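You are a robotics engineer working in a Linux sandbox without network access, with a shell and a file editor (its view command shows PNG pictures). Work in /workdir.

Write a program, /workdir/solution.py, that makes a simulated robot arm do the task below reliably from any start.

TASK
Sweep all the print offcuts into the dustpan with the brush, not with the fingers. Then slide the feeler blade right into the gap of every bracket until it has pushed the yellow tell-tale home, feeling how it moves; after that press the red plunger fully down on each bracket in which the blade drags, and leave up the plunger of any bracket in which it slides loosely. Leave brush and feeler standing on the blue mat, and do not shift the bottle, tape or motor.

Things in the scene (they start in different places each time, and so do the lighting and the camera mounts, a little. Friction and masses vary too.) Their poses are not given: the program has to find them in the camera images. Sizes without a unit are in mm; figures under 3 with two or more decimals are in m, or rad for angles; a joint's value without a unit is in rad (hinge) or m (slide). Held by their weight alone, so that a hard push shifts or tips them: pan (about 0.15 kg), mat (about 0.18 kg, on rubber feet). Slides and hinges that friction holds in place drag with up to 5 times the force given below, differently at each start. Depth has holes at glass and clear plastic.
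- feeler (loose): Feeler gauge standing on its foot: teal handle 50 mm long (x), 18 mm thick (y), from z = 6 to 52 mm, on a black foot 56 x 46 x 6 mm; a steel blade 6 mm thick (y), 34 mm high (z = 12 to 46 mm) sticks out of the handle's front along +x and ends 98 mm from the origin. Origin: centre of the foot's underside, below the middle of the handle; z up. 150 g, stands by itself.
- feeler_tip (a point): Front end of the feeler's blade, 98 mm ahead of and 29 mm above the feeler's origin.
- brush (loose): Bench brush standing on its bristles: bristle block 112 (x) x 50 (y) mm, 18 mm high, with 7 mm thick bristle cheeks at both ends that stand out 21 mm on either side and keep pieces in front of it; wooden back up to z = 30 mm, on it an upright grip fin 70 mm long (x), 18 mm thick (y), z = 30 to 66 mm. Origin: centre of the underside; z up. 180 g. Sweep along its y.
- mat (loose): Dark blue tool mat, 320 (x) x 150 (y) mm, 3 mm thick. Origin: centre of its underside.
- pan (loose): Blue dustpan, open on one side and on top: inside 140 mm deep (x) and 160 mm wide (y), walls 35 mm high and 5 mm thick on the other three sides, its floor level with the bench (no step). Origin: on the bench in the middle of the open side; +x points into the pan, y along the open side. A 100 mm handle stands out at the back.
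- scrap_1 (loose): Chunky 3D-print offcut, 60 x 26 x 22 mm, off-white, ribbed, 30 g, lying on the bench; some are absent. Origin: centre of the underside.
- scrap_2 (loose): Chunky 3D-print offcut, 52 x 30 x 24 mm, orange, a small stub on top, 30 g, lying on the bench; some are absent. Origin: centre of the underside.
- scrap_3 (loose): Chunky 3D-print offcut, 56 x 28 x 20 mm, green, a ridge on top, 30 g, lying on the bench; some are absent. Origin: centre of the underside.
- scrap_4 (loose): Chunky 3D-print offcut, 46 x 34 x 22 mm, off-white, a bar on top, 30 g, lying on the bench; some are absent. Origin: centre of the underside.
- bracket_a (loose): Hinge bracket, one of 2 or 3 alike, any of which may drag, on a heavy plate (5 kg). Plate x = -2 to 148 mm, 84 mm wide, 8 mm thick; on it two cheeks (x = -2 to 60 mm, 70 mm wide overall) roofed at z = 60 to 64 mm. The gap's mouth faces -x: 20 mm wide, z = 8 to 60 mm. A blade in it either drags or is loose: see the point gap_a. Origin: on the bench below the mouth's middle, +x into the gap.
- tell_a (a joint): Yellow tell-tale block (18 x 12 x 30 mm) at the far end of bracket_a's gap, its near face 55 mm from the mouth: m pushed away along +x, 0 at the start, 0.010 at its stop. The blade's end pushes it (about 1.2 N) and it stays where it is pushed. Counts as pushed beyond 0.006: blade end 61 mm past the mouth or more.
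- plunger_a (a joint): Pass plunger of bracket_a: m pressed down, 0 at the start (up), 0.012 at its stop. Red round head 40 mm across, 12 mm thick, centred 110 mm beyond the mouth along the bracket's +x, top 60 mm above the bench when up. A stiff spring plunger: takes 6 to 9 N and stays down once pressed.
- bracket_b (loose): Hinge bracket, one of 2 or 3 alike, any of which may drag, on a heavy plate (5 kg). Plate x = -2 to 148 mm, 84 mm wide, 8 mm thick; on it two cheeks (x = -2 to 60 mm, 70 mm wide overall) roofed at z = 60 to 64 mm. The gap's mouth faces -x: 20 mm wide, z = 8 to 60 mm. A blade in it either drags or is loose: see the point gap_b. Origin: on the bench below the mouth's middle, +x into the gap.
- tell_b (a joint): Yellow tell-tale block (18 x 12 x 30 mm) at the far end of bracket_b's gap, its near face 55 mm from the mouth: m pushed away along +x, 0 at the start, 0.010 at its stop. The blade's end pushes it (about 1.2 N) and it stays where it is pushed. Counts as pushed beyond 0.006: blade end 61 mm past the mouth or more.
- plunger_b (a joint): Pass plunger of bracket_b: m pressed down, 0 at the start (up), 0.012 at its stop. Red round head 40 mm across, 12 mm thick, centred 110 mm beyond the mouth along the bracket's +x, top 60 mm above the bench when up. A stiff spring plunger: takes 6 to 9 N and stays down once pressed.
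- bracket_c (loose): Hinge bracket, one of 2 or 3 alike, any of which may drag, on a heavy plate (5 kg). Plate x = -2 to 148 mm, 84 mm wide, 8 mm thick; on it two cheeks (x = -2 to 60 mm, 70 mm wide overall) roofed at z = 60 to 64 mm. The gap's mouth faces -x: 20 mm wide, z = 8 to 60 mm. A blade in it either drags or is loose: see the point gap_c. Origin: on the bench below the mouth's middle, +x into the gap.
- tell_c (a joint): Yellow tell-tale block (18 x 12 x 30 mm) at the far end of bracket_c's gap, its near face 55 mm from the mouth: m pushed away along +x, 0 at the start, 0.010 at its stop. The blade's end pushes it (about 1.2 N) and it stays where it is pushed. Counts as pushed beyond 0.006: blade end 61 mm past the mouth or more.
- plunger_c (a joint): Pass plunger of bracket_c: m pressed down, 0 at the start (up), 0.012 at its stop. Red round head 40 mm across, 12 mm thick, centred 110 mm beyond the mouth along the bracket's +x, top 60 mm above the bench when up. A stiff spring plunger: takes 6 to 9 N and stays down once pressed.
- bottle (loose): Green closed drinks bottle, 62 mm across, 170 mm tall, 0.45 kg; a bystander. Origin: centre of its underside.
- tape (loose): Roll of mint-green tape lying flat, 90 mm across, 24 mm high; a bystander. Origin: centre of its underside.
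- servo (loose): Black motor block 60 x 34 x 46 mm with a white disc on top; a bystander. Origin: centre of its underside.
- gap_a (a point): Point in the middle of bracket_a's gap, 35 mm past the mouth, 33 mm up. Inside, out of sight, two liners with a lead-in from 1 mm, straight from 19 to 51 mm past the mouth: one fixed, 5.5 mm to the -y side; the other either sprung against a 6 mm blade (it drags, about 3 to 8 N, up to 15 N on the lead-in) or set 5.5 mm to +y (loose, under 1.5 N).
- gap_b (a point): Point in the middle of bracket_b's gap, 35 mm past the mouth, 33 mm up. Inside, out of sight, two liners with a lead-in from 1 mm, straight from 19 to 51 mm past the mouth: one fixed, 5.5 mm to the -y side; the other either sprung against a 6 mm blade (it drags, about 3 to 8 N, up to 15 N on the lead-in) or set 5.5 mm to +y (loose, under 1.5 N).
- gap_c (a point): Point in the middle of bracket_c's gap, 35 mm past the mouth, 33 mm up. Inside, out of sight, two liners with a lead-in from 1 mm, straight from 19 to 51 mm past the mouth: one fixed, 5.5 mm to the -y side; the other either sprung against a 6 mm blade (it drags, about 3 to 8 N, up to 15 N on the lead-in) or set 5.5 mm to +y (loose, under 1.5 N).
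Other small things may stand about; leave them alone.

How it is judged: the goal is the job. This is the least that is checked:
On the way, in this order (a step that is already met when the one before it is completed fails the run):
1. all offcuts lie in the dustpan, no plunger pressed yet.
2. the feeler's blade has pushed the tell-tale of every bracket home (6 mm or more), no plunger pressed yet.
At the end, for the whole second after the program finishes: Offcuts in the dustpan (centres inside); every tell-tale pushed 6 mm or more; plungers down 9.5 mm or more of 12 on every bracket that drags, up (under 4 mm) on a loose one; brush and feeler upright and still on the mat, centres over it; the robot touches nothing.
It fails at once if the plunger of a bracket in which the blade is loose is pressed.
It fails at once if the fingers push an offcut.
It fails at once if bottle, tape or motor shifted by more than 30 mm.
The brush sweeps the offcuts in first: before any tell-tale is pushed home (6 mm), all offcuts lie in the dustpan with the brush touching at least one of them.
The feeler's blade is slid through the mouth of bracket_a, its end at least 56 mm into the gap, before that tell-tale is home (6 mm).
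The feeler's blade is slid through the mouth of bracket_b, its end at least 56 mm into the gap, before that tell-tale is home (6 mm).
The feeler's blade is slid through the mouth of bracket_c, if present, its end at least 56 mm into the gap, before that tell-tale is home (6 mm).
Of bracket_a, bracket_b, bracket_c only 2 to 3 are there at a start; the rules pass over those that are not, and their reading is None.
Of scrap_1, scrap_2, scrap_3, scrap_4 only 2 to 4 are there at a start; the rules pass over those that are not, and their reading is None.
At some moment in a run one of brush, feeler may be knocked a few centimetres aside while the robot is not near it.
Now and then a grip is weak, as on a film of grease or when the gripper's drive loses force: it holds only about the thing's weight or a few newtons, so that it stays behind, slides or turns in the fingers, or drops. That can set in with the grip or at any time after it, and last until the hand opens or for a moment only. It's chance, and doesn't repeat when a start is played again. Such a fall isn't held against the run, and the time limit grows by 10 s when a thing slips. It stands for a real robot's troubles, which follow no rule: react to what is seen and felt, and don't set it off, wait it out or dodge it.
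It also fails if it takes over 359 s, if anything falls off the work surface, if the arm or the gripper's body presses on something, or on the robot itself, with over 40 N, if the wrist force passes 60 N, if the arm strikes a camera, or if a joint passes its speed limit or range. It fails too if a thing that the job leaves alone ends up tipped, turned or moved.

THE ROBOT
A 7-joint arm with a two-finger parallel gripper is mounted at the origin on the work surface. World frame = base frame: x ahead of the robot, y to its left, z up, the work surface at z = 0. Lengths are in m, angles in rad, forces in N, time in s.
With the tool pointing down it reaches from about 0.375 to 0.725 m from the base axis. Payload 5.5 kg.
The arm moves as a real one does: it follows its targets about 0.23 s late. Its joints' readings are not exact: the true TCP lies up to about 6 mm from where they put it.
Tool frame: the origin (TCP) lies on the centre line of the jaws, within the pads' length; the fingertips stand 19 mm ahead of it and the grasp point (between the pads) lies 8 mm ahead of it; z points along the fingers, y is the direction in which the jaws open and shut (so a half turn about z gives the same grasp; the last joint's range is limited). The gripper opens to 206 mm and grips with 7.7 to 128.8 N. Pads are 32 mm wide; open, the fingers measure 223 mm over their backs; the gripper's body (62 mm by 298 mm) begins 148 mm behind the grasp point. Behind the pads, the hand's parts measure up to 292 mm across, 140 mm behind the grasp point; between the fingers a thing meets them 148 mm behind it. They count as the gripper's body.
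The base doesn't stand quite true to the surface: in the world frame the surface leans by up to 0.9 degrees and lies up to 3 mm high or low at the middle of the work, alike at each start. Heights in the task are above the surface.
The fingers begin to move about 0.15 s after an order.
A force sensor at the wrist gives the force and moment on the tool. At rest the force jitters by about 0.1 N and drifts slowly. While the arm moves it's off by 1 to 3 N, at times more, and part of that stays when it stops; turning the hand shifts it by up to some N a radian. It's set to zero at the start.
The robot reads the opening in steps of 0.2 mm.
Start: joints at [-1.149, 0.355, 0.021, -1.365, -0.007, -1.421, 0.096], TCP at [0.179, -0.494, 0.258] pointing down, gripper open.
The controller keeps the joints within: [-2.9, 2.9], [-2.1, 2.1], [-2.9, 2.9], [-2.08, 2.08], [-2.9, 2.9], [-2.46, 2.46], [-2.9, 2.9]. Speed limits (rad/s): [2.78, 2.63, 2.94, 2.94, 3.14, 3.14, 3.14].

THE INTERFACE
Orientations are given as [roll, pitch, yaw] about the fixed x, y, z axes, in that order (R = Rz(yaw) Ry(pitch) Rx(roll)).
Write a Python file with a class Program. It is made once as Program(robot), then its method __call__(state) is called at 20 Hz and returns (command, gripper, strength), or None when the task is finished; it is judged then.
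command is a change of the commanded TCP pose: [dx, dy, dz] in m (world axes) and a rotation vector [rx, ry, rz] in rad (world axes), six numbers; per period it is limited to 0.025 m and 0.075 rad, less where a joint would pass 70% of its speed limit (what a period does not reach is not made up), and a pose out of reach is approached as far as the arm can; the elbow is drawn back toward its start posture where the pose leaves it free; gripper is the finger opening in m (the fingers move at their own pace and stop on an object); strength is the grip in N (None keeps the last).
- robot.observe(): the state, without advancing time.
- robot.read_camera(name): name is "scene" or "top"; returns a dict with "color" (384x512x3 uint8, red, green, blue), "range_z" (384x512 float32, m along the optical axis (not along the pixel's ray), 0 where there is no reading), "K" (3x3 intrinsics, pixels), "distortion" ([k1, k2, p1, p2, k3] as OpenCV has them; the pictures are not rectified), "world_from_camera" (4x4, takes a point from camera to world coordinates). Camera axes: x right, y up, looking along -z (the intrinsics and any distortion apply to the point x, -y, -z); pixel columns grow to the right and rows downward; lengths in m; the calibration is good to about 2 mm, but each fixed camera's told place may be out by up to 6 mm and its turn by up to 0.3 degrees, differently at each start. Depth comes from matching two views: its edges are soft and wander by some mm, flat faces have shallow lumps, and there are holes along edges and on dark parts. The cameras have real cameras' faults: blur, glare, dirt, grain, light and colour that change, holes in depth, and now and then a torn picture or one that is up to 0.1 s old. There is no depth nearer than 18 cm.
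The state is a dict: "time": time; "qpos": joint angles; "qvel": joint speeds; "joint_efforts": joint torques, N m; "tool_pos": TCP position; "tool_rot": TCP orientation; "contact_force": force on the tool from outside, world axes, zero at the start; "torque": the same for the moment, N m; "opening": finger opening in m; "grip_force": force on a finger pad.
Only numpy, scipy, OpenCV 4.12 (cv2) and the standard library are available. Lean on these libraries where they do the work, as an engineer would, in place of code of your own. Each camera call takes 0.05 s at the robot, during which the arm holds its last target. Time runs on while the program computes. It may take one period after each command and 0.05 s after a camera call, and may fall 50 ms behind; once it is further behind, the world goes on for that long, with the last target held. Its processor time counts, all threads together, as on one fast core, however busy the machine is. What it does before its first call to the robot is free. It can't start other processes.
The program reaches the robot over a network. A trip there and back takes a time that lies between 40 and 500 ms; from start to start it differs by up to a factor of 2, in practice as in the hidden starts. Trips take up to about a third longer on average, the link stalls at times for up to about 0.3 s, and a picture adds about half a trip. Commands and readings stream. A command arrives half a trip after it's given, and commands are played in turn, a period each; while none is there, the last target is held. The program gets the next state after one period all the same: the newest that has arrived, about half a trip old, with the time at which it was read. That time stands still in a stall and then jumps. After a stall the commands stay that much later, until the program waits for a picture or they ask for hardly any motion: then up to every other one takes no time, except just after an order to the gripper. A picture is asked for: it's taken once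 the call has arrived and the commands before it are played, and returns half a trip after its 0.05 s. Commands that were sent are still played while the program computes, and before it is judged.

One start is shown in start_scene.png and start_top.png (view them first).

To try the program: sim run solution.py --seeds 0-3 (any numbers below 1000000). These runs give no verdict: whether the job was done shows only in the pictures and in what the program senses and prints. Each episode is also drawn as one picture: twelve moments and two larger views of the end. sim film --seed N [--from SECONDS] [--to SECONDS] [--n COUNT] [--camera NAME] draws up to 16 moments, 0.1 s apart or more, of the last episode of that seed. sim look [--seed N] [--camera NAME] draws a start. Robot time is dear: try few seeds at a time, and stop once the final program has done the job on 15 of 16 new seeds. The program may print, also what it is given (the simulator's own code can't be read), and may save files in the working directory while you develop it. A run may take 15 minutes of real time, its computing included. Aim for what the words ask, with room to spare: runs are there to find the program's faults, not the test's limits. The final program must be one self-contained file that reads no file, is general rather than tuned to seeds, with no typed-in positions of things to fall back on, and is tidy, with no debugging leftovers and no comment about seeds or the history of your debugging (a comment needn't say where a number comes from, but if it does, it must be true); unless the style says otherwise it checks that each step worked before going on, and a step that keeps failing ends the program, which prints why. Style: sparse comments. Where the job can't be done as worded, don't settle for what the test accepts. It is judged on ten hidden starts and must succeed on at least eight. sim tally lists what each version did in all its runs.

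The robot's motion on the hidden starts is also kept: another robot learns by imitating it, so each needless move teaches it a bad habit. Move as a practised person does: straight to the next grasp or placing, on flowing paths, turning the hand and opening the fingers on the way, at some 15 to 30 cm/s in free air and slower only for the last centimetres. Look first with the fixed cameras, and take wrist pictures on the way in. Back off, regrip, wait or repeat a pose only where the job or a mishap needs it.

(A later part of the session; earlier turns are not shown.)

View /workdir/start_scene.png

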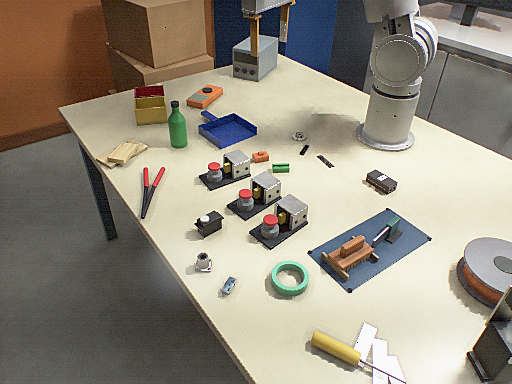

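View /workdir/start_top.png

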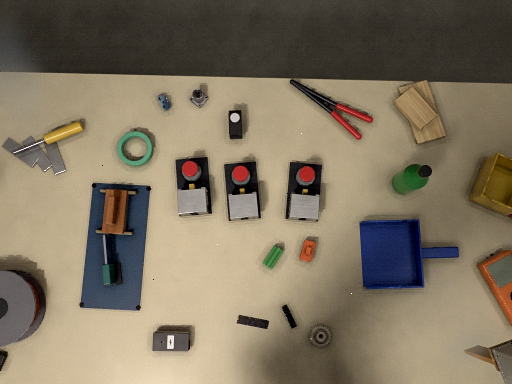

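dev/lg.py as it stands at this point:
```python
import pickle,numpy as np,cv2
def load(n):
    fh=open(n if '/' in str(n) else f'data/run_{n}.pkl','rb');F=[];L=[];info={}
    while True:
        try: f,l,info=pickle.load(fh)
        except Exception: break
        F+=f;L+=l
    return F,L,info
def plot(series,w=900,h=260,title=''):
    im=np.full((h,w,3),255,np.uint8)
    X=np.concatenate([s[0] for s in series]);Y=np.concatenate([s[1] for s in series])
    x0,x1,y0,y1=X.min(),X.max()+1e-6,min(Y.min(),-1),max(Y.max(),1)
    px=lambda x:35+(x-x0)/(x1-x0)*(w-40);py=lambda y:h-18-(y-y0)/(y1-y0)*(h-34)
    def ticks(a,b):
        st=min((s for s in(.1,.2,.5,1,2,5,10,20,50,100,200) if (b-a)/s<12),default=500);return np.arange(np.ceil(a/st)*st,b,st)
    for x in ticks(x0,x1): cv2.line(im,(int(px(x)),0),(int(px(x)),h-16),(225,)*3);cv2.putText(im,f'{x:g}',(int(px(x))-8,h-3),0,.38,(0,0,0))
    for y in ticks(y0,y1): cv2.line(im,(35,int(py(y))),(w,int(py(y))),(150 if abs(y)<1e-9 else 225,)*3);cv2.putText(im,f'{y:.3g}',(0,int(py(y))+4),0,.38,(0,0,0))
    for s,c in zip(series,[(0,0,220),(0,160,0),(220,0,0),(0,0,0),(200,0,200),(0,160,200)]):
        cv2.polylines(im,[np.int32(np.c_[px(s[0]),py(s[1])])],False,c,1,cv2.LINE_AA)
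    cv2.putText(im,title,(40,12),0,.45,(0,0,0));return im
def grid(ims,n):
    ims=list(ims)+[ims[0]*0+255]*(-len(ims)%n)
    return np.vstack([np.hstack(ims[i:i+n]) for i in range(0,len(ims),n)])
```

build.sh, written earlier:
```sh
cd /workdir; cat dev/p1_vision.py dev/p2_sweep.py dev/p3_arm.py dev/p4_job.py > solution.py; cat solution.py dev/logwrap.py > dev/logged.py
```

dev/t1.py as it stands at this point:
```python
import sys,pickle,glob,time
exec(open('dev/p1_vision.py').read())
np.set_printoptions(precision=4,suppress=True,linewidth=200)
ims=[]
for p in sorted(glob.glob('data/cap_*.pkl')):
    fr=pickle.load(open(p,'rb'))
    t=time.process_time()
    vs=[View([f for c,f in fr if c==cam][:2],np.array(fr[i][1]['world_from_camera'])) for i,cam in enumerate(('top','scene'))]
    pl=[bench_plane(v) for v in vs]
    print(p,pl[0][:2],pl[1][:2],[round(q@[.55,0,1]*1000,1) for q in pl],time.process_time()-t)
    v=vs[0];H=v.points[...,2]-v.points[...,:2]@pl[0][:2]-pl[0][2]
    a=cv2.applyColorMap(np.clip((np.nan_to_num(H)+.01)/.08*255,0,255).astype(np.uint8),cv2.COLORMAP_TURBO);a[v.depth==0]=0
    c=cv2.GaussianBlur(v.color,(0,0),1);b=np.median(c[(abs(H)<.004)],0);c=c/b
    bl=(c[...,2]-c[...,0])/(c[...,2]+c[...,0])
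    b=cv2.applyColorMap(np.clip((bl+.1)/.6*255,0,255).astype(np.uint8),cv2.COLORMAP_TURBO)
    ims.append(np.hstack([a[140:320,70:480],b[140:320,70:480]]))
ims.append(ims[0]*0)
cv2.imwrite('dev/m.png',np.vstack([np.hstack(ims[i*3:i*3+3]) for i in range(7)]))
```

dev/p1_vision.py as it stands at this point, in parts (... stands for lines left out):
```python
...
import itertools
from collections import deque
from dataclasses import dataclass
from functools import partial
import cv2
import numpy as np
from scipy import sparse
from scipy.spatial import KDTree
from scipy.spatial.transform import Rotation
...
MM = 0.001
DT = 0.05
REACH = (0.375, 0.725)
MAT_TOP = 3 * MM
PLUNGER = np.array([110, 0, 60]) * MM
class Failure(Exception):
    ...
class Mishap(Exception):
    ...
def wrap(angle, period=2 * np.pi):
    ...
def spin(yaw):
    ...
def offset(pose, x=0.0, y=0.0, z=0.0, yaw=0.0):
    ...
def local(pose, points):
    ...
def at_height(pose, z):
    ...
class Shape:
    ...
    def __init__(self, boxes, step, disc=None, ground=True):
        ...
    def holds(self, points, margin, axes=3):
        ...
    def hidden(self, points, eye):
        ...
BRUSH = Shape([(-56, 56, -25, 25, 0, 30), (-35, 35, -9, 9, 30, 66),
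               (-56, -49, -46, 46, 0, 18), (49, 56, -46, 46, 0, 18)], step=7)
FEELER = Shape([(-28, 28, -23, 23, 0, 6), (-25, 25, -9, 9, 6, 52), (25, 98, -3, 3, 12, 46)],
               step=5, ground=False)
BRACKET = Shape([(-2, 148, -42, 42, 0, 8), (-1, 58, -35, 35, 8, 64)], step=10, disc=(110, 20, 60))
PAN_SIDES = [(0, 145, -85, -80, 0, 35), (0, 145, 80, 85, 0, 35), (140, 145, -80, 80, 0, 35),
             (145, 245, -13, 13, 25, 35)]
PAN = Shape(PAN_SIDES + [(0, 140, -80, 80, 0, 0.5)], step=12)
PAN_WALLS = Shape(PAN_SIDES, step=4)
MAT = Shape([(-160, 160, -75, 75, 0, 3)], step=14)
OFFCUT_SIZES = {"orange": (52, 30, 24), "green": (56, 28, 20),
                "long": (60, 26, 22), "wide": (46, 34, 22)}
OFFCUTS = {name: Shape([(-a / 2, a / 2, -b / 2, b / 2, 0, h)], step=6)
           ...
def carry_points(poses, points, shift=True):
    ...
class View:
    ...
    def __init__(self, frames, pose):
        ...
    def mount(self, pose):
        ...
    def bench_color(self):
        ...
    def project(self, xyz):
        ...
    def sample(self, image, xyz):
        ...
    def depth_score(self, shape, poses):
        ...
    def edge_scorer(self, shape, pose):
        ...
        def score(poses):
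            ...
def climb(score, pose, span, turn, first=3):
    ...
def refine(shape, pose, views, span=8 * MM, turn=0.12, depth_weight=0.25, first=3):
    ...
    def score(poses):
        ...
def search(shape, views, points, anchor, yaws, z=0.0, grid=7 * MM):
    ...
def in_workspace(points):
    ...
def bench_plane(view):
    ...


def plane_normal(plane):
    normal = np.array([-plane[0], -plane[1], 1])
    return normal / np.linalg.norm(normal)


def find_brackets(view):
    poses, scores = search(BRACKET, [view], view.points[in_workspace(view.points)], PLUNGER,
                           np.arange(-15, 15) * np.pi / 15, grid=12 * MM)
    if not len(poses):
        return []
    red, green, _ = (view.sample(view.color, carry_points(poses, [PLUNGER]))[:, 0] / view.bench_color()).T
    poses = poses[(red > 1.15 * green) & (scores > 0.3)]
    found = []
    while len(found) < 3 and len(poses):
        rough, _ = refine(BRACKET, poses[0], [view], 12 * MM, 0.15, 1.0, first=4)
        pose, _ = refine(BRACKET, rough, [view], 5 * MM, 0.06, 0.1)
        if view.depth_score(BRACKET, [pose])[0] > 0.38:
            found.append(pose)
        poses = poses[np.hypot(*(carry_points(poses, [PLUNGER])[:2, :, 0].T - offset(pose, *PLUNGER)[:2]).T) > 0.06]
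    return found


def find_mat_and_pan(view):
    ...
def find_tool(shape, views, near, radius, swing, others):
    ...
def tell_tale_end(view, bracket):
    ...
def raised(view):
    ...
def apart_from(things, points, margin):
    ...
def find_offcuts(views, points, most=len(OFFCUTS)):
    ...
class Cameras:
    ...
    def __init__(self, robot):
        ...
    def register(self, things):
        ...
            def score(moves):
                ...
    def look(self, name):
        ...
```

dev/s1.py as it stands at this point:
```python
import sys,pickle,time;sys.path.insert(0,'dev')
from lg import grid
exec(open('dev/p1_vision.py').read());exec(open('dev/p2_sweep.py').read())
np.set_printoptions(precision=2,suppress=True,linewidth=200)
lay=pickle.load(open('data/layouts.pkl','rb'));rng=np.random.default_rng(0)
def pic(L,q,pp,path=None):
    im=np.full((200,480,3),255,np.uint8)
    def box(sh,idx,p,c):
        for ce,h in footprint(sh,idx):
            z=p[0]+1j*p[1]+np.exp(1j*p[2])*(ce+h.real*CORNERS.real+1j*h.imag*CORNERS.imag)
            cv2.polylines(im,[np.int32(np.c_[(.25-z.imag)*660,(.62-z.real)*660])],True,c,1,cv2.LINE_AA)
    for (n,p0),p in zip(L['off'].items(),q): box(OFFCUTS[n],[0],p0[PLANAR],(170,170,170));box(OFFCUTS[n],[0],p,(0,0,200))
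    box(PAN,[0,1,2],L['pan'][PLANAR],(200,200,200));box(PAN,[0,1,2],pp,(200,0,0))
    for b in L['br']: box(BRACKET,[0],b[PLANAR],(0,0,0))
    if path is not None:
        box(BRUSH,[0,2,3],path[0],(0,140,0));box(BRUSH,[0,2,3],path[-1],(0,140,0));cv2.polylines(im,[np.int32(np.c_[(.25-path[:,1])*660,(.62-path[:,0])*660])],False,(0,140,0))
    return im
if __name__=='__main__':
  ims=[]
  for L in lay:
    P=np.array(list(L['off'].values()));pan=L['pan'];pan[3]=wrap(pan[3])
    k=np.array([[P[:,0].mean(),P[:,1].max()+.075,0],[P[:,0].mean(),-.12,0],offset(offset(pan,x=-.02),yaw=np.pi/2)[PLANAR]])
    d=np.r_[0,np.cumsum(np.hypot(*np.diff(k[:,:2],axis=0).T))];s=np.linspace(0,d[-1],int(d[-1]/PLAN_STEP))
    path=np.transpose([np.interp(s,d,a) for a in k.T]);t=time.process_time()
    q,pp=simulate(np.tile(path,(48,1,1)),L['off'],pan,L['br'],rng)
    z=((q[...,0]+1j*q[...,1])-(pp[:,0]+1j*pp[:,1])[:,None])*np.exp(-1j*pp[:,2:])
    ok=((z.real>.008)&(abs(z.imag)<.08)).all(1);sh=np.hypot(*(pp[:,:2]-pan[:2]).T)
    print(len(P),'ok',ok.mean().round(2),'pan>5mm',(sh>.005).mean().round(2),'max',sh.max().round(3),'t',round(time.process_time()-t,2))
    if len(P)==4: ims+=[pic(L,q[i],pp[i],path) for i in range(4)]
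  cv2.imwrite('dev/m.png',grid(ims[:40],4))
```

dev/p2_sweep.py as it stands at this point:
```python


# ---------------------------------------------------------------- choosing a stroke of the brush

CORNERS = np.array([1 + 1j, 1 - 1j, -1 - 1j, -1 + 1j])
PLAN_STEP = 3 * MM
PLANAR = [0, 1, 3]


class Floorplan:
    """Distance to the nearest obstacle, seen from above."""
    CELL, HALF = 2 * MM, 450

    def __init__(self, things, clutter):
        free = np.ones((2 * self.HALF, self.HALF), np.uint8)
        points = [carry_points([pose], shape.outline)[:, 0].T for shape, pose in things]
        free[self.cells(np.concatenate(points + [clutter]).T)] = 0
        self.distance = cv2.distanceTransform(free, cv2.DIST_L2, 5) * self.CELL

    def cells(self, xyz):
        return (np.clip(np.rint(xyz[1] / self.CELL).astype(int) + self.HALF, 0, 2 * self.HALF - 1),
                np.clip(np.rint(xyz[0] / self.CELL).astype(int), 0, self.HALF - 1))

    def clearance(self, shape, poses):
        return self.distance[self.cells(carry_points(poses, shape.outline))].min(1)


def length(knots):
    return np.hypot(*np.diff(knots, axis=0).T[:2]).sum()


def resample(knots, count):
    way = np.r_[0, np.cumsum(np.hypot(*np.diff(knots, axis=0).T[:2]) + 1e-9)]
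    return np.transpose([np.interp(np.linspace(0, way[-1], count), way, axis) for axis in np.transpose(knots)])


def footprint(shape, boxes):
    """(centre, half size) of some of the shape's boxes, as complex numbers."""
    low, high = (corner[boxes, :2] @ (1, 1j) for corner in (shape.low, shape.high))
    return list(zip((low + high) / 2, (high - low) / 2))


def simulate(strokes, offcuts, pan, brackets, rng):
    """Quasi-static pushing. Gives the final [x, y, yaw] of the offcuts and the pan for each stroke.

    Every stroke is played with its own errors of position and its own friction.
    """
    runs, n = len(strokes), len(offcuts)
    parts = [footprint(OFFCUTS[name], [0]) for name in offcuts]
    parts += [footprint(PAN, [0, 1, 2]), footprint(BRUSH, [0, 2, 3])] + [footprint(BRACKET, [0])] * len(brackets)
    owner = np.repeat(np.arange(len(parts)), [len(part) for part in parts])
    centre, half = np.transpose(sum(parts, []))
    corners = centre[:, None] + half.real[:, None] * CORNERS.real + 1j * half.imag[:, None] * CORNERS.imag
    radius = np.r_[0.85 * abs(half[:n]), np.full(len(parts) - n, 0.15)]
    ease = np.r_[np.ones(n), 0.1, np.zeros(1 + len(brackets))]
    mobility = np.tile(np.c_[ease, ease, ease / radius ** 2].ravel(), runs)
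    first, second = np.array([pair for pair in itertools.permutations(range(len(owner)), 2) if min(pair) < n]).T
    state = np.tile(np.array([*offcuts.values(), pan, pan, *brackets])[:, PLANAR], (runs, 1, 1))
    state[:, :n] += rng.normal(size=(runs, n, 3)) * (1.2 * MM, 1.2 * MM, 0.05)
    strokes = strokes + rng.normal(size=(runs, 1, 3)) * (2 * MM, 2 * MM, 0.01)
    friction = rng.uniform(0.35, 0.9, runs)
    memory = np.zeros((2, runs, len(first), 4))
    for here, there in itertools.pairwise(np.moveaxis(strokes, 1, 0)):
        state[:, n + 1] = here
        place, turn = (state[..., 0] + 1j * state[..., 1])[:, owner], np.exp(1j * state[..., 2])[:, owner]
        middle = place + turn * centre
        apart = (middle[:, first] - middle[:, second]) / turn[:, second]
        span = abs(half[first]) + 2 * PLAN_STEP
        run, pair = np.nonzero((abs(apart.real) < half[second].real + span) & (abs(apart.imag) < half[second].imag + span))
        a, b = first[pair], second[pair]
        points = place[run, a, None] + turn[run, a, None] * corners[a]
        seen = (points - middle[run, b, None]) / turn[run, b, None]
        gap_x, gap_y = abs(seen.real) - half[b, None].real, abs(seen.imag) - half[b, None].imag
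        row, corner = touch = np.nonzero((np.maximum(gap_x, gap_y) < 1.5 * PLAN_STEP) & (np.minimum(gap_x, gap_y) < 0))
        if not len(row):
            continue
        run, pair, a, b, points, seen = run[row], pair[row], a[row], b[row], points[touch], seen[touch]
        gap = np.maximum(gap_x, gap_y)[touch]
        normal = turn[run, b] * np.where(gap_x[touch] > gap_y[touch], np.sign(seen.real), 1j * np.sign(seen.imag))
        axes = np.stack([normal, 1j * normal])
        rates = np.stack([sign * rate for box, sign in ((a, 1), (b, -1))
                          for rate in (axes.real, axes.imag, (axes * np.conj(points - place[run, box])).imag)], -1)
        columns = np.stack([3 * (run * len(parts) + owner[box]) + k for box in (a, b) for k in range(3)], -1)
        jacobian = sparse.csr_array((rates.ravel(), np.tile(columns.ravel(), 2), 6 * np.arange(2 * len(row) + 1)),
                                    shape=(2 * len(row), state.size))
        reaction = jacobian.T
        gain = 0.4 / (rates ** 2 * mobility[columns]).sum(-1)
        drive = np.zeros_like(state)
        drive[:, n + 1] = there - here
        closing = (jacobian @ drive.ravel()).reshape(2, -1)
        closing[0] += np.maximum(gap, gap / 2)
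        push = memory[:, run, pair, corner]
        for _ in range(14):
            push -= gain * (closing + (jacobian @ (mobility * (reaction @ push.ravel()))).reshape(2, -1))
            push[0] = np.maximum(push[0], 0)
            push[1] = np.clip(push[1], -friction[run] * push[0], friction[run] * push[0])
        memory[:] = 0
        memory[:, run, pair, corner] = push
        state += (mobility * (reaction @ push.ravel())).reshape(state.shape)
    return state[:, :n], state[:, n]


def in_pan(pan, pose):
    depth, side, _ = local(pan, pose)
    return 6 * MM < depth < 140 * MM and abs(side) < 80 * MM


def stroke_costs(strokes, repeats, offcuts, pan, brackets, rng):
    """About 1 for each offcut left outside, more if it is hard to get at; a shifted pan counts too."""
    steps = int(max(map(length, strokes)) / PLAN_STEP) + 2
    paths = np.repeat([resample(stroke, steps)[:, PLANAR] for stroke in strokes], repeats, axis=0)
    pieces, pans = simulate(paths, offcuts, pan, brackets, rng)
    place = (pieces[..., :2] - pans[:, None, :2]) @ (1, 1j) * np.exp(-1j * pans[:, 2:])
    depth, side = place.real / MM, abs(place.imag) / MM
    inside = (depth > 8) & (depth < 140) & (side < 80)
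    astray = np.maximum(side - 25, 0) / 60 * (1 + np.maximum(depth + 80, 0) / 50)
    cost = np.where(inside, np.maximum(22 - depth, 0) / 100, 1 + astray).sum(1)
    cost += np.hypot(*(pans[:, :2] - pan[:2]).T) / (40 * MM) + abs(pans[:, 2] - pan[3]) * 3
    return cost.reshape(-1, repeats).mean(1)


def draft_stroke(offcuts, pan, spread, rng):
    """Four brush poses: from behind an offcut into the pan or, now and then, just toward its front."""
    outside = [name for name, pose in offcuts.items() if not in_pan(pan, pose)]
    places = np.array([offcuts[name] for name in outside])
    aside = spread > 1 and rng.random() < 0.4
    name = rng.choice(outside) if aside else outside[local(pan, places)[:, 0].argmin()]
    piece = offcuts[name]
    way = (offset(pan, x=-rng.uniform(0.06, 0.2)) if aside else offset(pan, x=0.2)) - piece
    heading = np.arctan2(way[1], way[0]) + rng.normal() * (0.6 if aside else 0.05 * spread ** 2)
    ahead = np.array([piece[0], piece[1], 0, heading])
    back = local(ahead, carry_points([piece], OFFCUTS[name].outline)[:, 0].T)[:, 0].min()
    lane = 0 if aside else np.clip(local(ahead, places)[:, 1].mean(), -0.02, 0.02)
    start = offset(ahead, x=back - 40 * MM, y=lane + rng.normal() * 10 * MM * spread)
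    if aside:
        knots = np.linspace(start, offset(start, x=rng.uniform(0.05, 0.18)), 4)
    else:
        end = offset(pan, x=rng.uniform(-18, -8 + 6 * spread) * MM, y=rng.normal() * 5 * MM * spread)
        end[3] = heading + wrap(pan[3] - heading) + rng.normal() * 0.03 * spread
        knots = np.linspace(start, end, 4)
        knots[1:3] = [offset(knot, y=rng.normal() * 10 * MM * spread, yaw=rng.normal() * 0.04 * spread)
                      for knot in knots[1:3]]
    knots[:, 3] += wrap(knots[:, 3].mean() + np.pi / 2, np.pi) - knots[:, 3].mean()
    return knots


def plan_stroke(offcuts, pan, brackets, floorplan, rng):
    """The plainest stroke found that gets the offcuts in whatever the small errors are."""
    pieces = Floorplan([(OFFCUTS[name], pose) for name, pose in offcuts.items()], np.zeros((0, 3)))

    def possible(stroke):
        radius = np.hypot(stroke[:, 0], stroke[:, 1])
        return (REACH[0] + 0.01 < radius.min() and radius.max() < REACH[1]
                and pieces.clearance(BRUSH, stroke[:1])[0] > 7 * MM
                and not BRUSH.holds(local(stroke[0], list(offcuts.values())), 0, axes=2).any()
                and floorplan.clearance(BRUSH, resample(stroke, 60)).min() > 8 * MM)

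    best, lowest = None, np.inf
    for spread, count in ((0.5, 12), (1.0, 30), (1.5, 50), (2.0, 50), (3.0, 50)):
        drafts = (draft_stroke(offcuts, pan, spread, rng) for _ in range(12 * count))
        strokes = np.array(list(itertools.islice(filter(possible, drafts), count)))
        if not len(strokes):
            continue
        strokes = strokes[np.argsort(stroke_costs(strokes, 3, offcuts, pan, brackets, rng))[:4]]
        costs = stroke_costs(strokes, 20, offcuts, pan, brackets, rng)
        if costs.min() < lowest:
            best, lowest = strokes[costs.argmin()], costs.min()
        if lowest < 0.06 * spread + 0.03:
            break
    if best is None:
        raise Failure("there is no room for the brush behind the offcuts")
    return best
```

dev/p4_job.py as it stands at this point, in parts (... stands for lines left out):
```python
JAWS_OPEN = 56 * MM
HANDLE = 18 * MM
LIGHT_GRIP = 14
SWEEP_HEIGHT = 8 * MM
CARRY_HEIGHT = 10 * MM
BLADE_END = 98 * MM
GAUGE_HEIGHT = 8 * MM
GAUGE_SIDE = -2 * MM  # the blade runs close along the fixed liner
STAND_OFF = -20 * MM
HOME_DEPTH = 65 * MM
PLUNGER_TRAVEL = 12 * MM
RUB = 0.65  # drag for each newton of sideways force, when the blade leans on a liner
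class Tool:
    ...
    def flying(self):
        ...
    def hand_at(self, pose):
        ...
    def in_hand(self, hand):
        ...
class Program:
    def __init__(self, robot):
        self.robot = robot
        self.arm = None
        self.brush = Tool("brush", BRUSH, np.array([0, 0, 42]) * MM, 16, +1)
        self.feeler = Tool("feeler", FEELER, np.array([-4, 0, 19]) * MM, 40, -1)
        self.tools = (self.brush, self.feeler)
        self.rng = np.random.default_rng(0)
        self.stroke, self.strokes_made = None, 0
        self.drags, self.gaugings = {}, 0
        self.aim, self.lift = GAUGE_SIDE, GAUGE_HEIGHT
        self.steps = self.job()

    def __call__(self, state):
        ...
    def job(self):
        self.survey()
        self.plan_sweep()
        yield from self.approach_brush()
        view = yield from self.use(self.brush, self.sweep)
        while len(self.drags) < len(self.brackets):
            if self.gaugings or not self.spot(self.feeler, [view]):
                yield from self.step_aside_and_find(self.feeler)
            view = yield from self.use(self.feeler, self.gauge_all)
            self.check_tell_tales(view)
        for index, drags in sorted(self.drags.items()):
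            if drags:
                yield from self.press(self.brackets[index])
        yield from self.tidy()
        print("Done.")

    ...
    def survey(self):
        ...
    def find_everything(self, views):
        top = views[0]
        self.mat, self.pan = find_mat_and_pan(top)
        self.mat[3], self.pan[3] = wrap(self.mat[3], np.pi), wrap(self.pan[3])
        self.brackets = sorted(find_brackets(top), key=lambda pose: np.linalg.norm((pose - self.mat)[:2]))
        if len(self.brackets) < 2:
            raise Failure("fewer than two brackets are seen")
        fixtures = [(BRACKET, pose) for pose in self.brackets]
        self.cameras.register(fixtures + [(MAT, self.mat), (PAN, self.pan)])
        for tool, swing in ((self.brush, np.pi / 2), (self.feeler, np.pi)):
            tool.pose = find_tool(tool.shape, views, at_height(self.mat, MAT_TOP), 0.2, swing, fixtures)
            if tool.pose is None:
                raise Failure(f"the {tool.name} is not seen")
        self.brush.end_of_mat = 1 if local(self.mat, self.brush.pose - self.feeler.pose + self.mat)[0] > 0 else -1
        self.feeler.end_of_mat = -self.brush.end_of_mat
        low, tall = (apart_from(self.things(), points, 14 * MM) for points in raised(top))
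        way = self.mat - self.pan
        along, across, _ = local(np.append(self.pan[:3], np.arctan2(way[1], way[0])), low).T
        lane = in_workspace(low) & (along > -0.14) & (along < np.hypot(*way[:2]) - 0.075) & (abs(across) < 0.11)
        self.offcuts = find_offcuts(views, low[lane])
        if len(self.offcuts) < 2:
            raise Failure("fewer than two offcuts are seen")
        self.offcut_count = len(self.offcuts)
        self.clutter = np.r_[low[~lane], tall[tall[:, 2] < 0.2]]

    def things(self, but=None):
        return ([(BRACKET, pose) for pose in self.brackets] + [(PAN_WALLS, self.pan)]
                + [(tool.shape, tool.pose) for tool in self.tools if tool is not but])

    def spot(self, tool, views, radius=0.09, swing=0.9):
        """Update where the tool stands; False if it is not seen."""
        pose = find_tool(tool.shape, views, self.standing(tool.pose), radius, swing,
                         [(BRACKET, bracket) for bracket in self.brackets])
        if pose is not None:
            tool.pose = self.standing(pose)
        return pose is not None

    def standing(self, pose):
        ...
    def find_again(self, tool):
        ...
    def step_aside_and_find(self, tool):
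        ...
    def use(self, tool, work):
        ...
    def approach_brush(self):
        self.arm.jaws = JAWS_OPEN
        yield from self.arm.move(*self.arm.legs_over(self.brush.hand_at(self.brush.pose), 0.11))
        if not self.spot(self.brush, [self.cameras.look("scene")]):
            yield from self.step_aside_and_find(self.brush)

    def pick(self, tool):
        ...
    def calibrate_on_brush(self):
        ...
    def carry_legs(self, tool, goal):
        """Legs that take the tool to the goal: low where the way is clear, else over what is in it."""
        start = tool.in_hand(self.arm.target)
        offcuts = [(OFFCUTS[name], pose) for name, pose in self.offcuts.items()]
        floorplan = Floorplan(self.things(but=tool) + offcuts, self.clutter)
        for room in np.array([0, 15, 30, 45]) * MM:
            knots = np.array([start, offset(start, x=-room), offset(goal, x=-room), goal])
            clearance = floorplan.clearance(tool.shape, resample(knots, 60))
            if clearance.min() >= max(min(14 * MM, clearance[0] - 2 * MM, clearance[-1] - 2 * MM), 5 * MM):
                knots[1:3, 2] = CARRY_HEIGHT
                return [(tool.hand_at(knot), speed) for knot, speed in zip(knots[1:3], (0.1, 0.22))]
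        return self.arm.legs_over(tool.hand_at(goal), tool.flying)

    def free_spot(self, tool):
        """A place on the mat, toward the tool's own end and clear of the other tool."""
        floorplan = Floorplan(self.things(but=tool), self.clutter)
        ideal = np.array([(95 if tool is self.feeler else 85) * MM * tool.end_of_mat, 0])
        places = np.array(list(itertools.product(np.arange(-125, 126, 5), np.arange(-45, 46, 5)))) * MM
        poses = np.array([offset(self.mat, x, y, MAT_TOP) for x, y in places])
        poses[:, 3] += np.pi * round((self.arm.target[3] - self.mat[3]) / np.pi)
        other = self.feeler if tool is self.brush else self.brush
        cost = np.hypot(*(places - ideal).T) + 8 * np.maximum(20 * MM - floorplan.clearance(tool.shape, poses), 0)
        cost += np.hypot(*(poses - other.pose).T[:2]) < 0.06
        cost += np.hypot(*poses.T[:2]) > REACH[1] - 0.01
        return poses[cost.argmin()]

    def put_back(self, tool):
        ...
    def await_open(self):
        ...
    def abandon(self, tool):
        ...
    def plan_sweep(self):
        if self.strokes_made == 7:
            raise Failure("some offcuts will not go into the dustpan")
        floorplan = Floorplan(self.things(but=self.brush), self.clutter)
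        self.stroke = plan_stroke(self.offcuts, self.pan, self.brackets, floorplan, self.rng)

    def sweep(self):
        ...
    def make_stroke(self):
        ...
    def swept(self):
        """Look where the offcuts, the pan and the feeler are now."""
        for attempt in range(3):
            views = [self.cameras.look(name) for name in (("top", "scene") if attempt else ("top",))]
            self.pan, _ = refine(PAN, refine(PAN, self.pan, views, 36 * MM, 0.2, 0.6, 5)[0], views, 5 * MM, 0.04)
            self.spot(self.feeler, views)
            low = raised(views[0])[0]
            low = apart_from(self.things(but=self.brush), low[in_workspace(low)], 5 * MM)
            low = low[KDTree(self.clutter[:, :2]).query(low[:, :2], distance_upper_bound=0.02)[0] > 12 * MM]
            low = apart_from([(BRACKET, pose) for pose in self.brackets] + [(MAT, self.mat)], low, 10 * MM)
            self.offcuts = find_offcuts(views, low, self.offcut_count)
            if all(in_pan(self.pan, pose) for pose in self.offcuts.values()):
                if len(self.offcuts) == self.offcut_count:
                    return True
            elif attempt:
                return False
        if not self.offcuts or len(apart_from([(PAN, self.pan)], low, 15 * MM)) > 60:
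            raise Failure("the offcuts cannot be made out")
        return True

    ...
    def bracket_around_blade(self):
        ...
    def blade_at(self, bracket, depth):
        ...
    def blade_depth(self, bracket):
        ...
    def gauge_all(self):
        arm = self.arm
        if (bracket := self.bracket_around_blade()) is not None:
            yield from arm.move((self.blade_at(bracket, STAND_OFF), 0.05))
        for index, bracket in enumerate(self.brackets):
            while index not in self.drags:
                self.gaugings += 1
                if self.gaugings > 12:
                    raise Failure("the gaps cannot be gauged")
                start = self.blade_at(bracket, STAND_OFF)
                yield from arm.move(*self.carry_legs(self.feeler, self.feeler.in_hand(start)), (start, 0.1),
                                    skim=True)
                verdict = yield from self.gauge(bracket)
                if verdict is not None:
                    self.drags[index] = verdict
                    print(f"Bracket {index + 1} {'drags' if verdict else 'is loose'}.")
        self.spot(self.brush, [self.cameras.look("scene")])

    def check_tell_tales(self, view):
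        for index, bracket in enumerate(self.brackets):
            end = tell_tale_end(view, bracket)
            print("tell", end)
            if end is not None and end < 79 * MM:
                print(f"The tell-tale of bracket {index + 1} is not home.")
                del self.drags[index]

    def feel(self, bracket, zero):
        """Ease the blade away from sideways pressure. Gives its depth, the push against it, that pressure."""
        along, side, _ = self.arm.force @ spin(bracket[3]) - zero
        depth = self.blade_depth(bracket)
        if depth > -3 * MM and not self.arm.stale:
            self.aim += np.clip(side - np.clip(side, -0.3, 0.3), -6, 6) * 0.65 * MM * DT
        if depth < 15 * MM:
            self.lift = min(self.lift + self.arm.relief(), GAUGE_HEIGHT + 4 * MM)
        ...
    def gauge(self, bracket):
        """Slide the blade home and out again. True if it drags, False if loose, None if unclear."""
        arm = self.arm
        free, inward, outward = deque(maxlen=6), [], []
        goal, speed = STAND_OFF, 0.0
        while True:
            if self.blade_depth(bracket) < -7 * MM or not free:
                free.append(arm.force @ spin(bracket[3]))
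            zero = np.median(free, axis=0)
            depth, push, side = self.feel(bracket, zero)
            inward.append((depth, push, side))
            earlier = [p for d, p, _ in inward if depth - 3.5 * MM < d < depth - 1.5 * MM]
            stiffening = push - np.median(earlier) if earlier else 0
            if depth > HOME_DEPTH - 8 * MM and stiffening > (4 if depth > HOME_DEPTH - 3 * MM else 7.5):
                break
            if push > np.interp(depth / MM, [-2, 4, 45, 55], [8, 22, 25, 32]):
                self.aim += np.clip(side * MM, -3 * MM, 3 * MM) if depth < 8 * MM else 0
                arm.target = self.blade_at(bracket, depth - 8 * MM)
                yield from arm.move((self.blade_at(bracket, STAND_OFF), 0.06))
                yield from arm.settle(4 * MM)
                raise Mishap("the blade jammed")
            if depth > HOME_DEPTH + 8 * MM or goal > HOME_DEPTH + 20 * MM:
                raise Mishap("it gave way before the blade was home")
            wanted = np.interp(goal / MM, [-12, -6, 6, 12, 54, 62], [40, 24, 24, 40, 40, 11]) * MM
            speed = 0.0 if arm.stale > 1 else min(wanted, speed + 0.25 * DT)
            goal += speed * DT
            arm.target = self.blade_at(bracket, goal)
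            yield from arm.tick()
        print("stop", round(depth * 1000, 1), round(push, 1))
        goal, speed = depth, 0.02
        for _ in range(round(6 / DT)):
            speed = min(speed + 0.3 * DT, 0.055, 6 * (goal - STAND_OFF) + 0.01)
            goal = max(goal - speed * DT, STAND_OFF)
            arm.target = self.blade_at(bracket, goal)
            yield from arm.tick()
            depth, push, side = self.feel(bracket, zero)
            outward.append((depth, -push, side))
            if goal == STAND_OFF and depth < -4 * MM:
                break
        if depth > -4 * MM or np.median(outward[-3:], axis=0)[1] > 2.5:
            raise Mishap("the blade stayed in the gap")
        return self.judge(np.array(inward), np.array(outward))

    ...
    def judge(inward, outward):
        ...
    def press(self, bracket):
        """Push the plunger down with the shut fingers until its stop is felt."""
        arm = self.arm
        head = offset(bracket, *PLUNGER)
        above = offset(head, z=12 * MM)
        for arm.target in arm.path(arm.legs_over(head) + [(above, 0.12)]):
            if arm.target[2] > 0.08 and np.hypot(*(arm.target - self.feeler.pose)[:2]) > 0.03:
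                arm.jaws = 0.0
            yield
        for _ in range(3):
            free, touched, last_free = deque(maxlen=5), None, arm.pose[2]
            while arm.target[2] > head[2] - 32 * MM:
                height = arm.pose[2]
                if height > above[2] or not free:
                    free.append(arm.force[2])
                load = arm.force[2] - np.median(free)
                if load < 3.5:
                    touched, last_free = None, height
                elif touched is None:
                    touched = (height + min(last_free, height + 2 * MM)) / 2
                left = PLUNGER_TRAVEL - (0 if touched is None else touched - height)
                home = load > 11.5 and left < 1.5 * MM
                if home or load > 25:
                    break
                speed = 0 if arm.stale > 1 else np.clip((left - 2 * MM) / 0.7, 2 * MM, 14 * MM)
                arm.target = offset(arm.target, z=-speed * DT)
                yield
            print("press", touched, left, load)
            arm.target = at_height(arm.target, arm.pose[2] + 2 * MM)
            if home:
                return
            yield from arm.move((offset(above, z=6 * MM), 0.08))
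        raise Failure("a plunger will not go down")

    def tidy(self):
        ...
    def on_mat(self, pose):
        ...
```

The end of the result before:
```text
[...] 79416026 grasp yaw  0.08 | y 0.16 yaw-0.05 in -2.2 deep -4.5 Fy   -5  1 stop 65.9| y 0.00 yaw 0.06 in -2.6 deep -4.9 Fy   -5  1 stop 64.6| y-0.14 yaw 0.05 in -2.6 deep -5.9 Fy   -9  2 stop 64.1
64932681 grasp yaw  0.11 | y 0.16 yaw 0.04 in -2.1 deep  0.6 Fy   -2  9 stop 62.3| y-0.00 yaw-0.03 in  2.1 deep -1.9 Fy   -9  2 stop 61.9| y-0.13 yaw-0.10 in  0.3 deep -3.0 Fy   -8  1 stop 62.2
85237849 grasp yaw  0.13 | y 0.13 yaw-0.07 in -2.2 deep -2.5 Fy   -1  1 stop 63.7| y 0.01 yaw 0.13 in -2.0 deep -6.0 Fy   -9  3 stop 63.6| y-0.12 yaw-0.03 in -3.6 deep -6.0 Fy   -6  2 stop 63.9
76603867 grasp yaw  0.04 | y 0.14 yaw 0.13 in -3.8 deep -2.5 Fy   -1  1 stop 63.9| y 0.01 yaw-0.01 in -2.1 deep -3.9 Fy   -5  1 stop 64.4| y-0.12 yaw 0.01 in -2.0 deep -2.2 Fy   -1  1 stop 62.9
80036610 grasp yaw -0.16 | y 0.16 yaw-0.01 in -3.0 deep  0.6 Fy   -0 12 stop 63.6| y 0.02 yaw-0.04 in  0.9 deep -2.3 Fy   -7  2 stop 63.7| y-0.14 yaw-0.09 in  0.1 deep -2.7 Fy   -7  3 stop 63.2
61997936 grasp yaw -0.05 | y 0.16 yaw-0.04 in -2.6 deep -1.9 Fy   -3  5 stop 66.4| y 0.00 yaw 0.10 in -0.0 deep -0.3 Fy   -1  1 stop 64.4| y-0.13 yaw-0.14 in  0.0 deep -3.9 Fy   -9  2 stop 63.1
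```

```bash
cd /workdir; python3 - <<'E'
s=open('dev/p1_vision.py').read()
s=s.replace('''def find_brackets(view):
''','''def find_brackets(views):
    view = views[0]
''')
s=s.replace('''    red, green, _ = (view.sample(view.color, carry_points(poses, [PLUNGER]))[:, 0] / view.bench_color()).T
    poses = poses[(red > 1.15 * green) & (scores > 0.3)]
''','''    poses = poses[scores > 0.3]
    red, green, _ = np.transpose([v.sample(v.color, carry_points(poses, [PLUNGER]))[:, 0] / v.bench_color()
                                  for v in views])
    poses = poses[(red > 1.2 * green).any(1)]
''').replace('''    if not len(poses):
        return []
''','''    if not (scores > 0.3).any():
        return []
''')
open('dev/p1_vision.py','w').write(s)

s=open('dev/p2_sweep.py').read()
s=s.replace("aside = spread > 1 and rng.random() < 0.4","aside = rng.random() < 0.3 * (spread - 1)")
s=s.replace("rng.normal() * (0.6 if aside else 0.05 * spread ** 2)","rng.normal() * (0.3 * spread if aside else 0.05 * spread ** 2)")
s=s.replace("rng.uniform(0.05, 0.18)","rng.uniform(0.04, 0.16)")
s=s.replace("(2.0, 50), (3.0, 50))","(2.0, 50), (3.0, 50), (4.5, 50))").replace("range(12 * count)","range(round(12 * count * max(spread, 1)))")
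open('dev/p2_sweep.py','w').write(s)

s=open('dev/p4_job.py').read()
s=s.replace("find_brackets(top)","find_brackets(views)")
s=s.replace('''        if not self.spot(self.brush, [self.cameras.look("scene")]):
            yield from self.step_aside_and_find(self.brush)

    def pick''','''        views = [self.cameras.look("scene")]
        if not self.spot(self.brush, views):
            yield from self.step_aside_and_find(self.brush)
        self.spot(self.feeler, views)
        if self.floorplan(self.brush).clearance(BRUSH, resample(self.stroke, 60)).min() < 6 * MM:
            self.plan_sweep()

    def pick''')
s=s.replace('''    def spot(self''','''    def floorplan(self, tool, extra=()):
        return Floorplan([*self.things(but=tool), *extra], self.clutter)

    def spot(self''')
s=s.replace('''        offcuts = [(OFFCUTS[name], pose) for name, pose in self.offcuts.items()]
        floorplan = Floorplan(self.things(but=tool) + offcuts, self.clutter)
''','''        floorplan = self.floorplan(tool, [(OFFCUTS[name], pose) for name, pose in self.offcuts.items()])
''').replace('''        floorplan = Floorplan(self.things(but=self.brush), self.clutter)
''','').replace("self.brackets, floorplan, self.rng)","self.brackets, self.floorplan(self.brush), self.rng)").replace("floorplan = Floorplan(self.things(but=tool), self.clutter)","floorplan = self.floorplan(tool)")
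s=s.replace("for room in np.array([0, 15, 30, 45]) * MM:","for room in np.array([0, 12, 24, 36]) * MM:")
s=s.replace("            self.offcuts = find_offcuts(views, low, self.offcut_count)\n",'''            strays = len(apart_from([(PAN, self.pan)], low, 15 * MM)) > 60
            self.offcuts = find_offcuts(views, low, min(self.offcut_count + strays, len(OFFCUTS)))
''').replace("if len(self.offcuts) == self.offcut_count:","if len(self.offcuts) >= self.offcut_count and not strays:").replace("if not self.offcuts or len(apart_from([(PAN, self.pan)], low, 15 * MM)) > 60:","if len(self.offcuts) < (self.offcut_count if strays else 1):")
a=s.index("        for index, bracket in enumerate(self.brackets):\n            while index");b=s.index("    def check_tell_tales")
s=s[:a]+'''        for index, bracket in enumerate(self.brackets):
            if index in self.drags:
                continue
            start = self.blade_at(bracket, STAND_OFF)
            yield from arm.move(*self.carry_legs(self.feeler, self.feeler.in_hand(start)), (start, 0.1), skim=True)
            verdict = yield from self.gauge(bracket)
            if verdict is None:
                self.aim += 1 * MM
                verdict = yield from self.gauge(bracket)
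            if verdict is None:
                raise Mishap("the feel of the gap is unclear")
            self.drags[index] = verdict
            print(f"Bracket {index + 1} {'drags' if verdict else 'is loose'}.")
        self.spot(self.brush, [self.cameras.look("scene")])

'''+s[b:]
s=s.replace("self.drags, self.gaugings = {}, 0","self.drags = {}")
s=s.replace('''        while len(self.drags) < len(self.brackets):
            if self.gaugings or not self.spot(self.feeler, [view]):
                yield from self.step_aside_and_find(self.feeler)
            view = yield from self.use(self.feeler, self.gauge_all)
            self.check_tell_tales(view)
''','''        if not self.spot(self.feeler, [view]):
            yield from self.step_aside_and_find(self.feeler)
        for _ in range(3):
            view = yield from self.use(self.feeler, self.gauge_all)
            if self.tell_tales_home(view):
                break
        else:
            raise Failure("a tell-tale will not go home")
''')
s=s.replace("def check_tell_tales(self, view):\n",'def tell_tales_home(self, view):\n        """Forget the verdict on any bracket whose tell-tale is seen not to be home."""\n').replace("                del self.drags[index]\n","                del self.drags[index]\n        return len(self.drags) == len(self.brackets)\n")
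s=s.replace('''            if depth > HOME_DEPTH - 8 * MM and stiffening > (4 if depth > HOME_DEPTH - 3 * MM else 7.5):''','''            if depth > HOME_DEPTH - 9 * MM and stiffening > (4 if depth > HOME_DEPTH - 4.5 * MM else 7.5):''')
s=s.replace("[-12, -6, 6, 12, 54, 62], [40, 24, 24, 40, 40, 11]","[-12, -6, 6, 12, 53, 62], [40, 24, 24, 40, 40, 9]")
s=s.replace('''        goal, speed = depth, 0.02
''','''        felt_aim = local(bracket, self.feeler.in_hand(arm.pose))[1]
        goal, speed = depth, 0.02
''').replace('''        return self.judge(np''','''        self.aim = felt_aim
        return self.judge(np''')
s=s.replace("above = offset(head, z=12 * MM)","above = offset(head, z=13 * MM)")
a=s.index("                left = PLUNGER_TRAVEL");b=s.index("                arm.target = offset(arm.target, z=-speed")
s=s[:a]+'''                bottom = (last_free if touched is None else touched) - PLUNGER_TRAVEL
                home = load > 11.5 and height < bottom + 1.5 * MM
                if home or load > 25:
                    break
                # The target runs ahead of the readings, so it has to slow down by its own distance to the stop.
                speed = np.clip((arm.target[2] - bottom - 1.5 * MM) / 0.25, 0, 14 * MM)
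                if touched is not None and not arm.stale:
                    speed = max(speed, 2.5 * MM)
'''+s[b:]
s=s.replace('print("press", touched, left, load)','print("press", touched, height - bottom, load)')
s=s.replace("            while arm.target[2] > head[2] - 32 * MM:\n","            for _ in range(round(8 / DT)):\n").replace("if home or load > 25:","if home or load > 25 or height < head[2] - 24 * MM:")
open('dev/p4_job.py','w').write(s)
E
sh dev/build.sh; python3 - <<'E'
import sys,glob;sys.path.insert(0,'/workdir/dev')
from lg import *
R=[]
for n in glob.glob('/workdir/data/run_*'):
    F,L,info=load(n);R+=[(np.hypot(*l['st']['tool_pos'][:2]),l['st']['tool_pos'][2],*l['st']['qpos']) for l in L]
R=np.array(R);np.set_printoptions(precision=3,suppress=True);print(R.min(0),R.max(0))
for r in np.arange(.40,.73,.03):
    m=(abs(R[:,0]-r)<.005)&(R[:,1]<.08)
    if m.any(): print(round(r,2),R[m].mean(0))
E
python3 dev/s2.py 40 3 stray | paste - - - - - | tail -12
```

```text
[ 0.394  0.039 -1.149  0.141 -0.172 -2.029 -0.283 -1.43  -0.564] [ 0.715  0.258  0.81   0.865  0.448 -0.92   0.117 -0.764  0.933]
0.4 [ 0.399  0.051  0.199  0.361 -0.134 -2.017  0.089 -0.768 -0.037]
0.43 [ 0.431  0.049  0.201  0.413 -0.11  -1.94   0.076 -0.792  0.018]
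0.46 [ 0.46   0.053  0.154  0.452 -0.092 -1.854  0.068 -0.84   0.011]
0.49 [ 0.49   0.053  0.192  0.496 -0.067 -1.775  0.055 -0.873  0.092]
0.52 [ 0.52   0.049  0.286  0.547 -0.041 -1.692  0.039 -0.907  0.222]
0.55 [ 0.55   0.048  0.192  0.598 -0.025 -1.599  0.028 -0.95   0.184]
0.67 [ 0.671  0.072  0.207  0.763  0.155 -1.189 -0.104 -1.2    0.336]
0.7 [ 0.698  0.073  0.18   0.82   0.16  -1.073 -0.114 -1.255  0.355]
0 0 3 cost 0.0 t 0.17	1 0 3 cost 0.0 t 0.14	2 0 3 cost 0.0 t 0.17	3 0 3 cost 0.0 t 0.44	4 0 3 cost 0.0 t 0.08
5 0 3 cost 1.14 t 3.66	6 0 3 cost 0.0 t 1.69	7 0 3 cost 0.0 t 0.28	8 0 3 cost 2.1 t 3.54	8 1 3 cost 1.88 t 3.53
8 2 3 cost 2.0 t 3.56	8 3 3 cost 1.98 t 3.54	8 4 3 cost 1.76 t 3.63	9 0 3 cost 0.0 t 1.09	10 0 3 cost 0.0 t 0.08
11 0 3 cost 0.0 t 0.1	12 0 3 cost 0.0 t 0.2	13 0 3 cost 0.0 t 0.12	14 0 3 cost 0.0 t 0.09	15 0 3 cost 0.0 t 1.0
16 0 3 cost 0.0 t 0.16	17 0 3 cost 0.0 t 0.57	18 0 3 cost 1.82 t 3.74	18 1 3 cost 0.28 t 2.02	19 0 3 cost 0.0 t 0.13
20 0 3 cost 0.0 t 0.12	21 0 3 cost 0.0 t 0.13	22 0 3 cost 0.0 t 0.22	23 0 3 cost 0.0 t 0.1	24 0 3 cost 0.03 t 1.9
25 0 3 cost 0.0 t 0.29	26 0 3 cost 0.0 t 0.07	27 0 3 cost 0.0 t 0.09	28 0 3 cost 0.0 t 0.31	29 0 3 cost 0.0 t 0.28
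30 0 3 cost 0.0 t 0.71	31 0 3 cost 0.0 t 0.13	32 0 3 cost 0.01 t 0.39	33 0 3 cost 0.0 t 0.69	34 0 3 cost 0.0 t 0.11
35 0 3 cost 0.0 t 0.11	36 0 3 cost 0.0 t 0.27	37 0 3 cost 0.0 t 0.18	38 0 3 cost 0.0 t 0.09	39 0 3 cost 0.0 t 0.14
[38  1  0  0  1]
```

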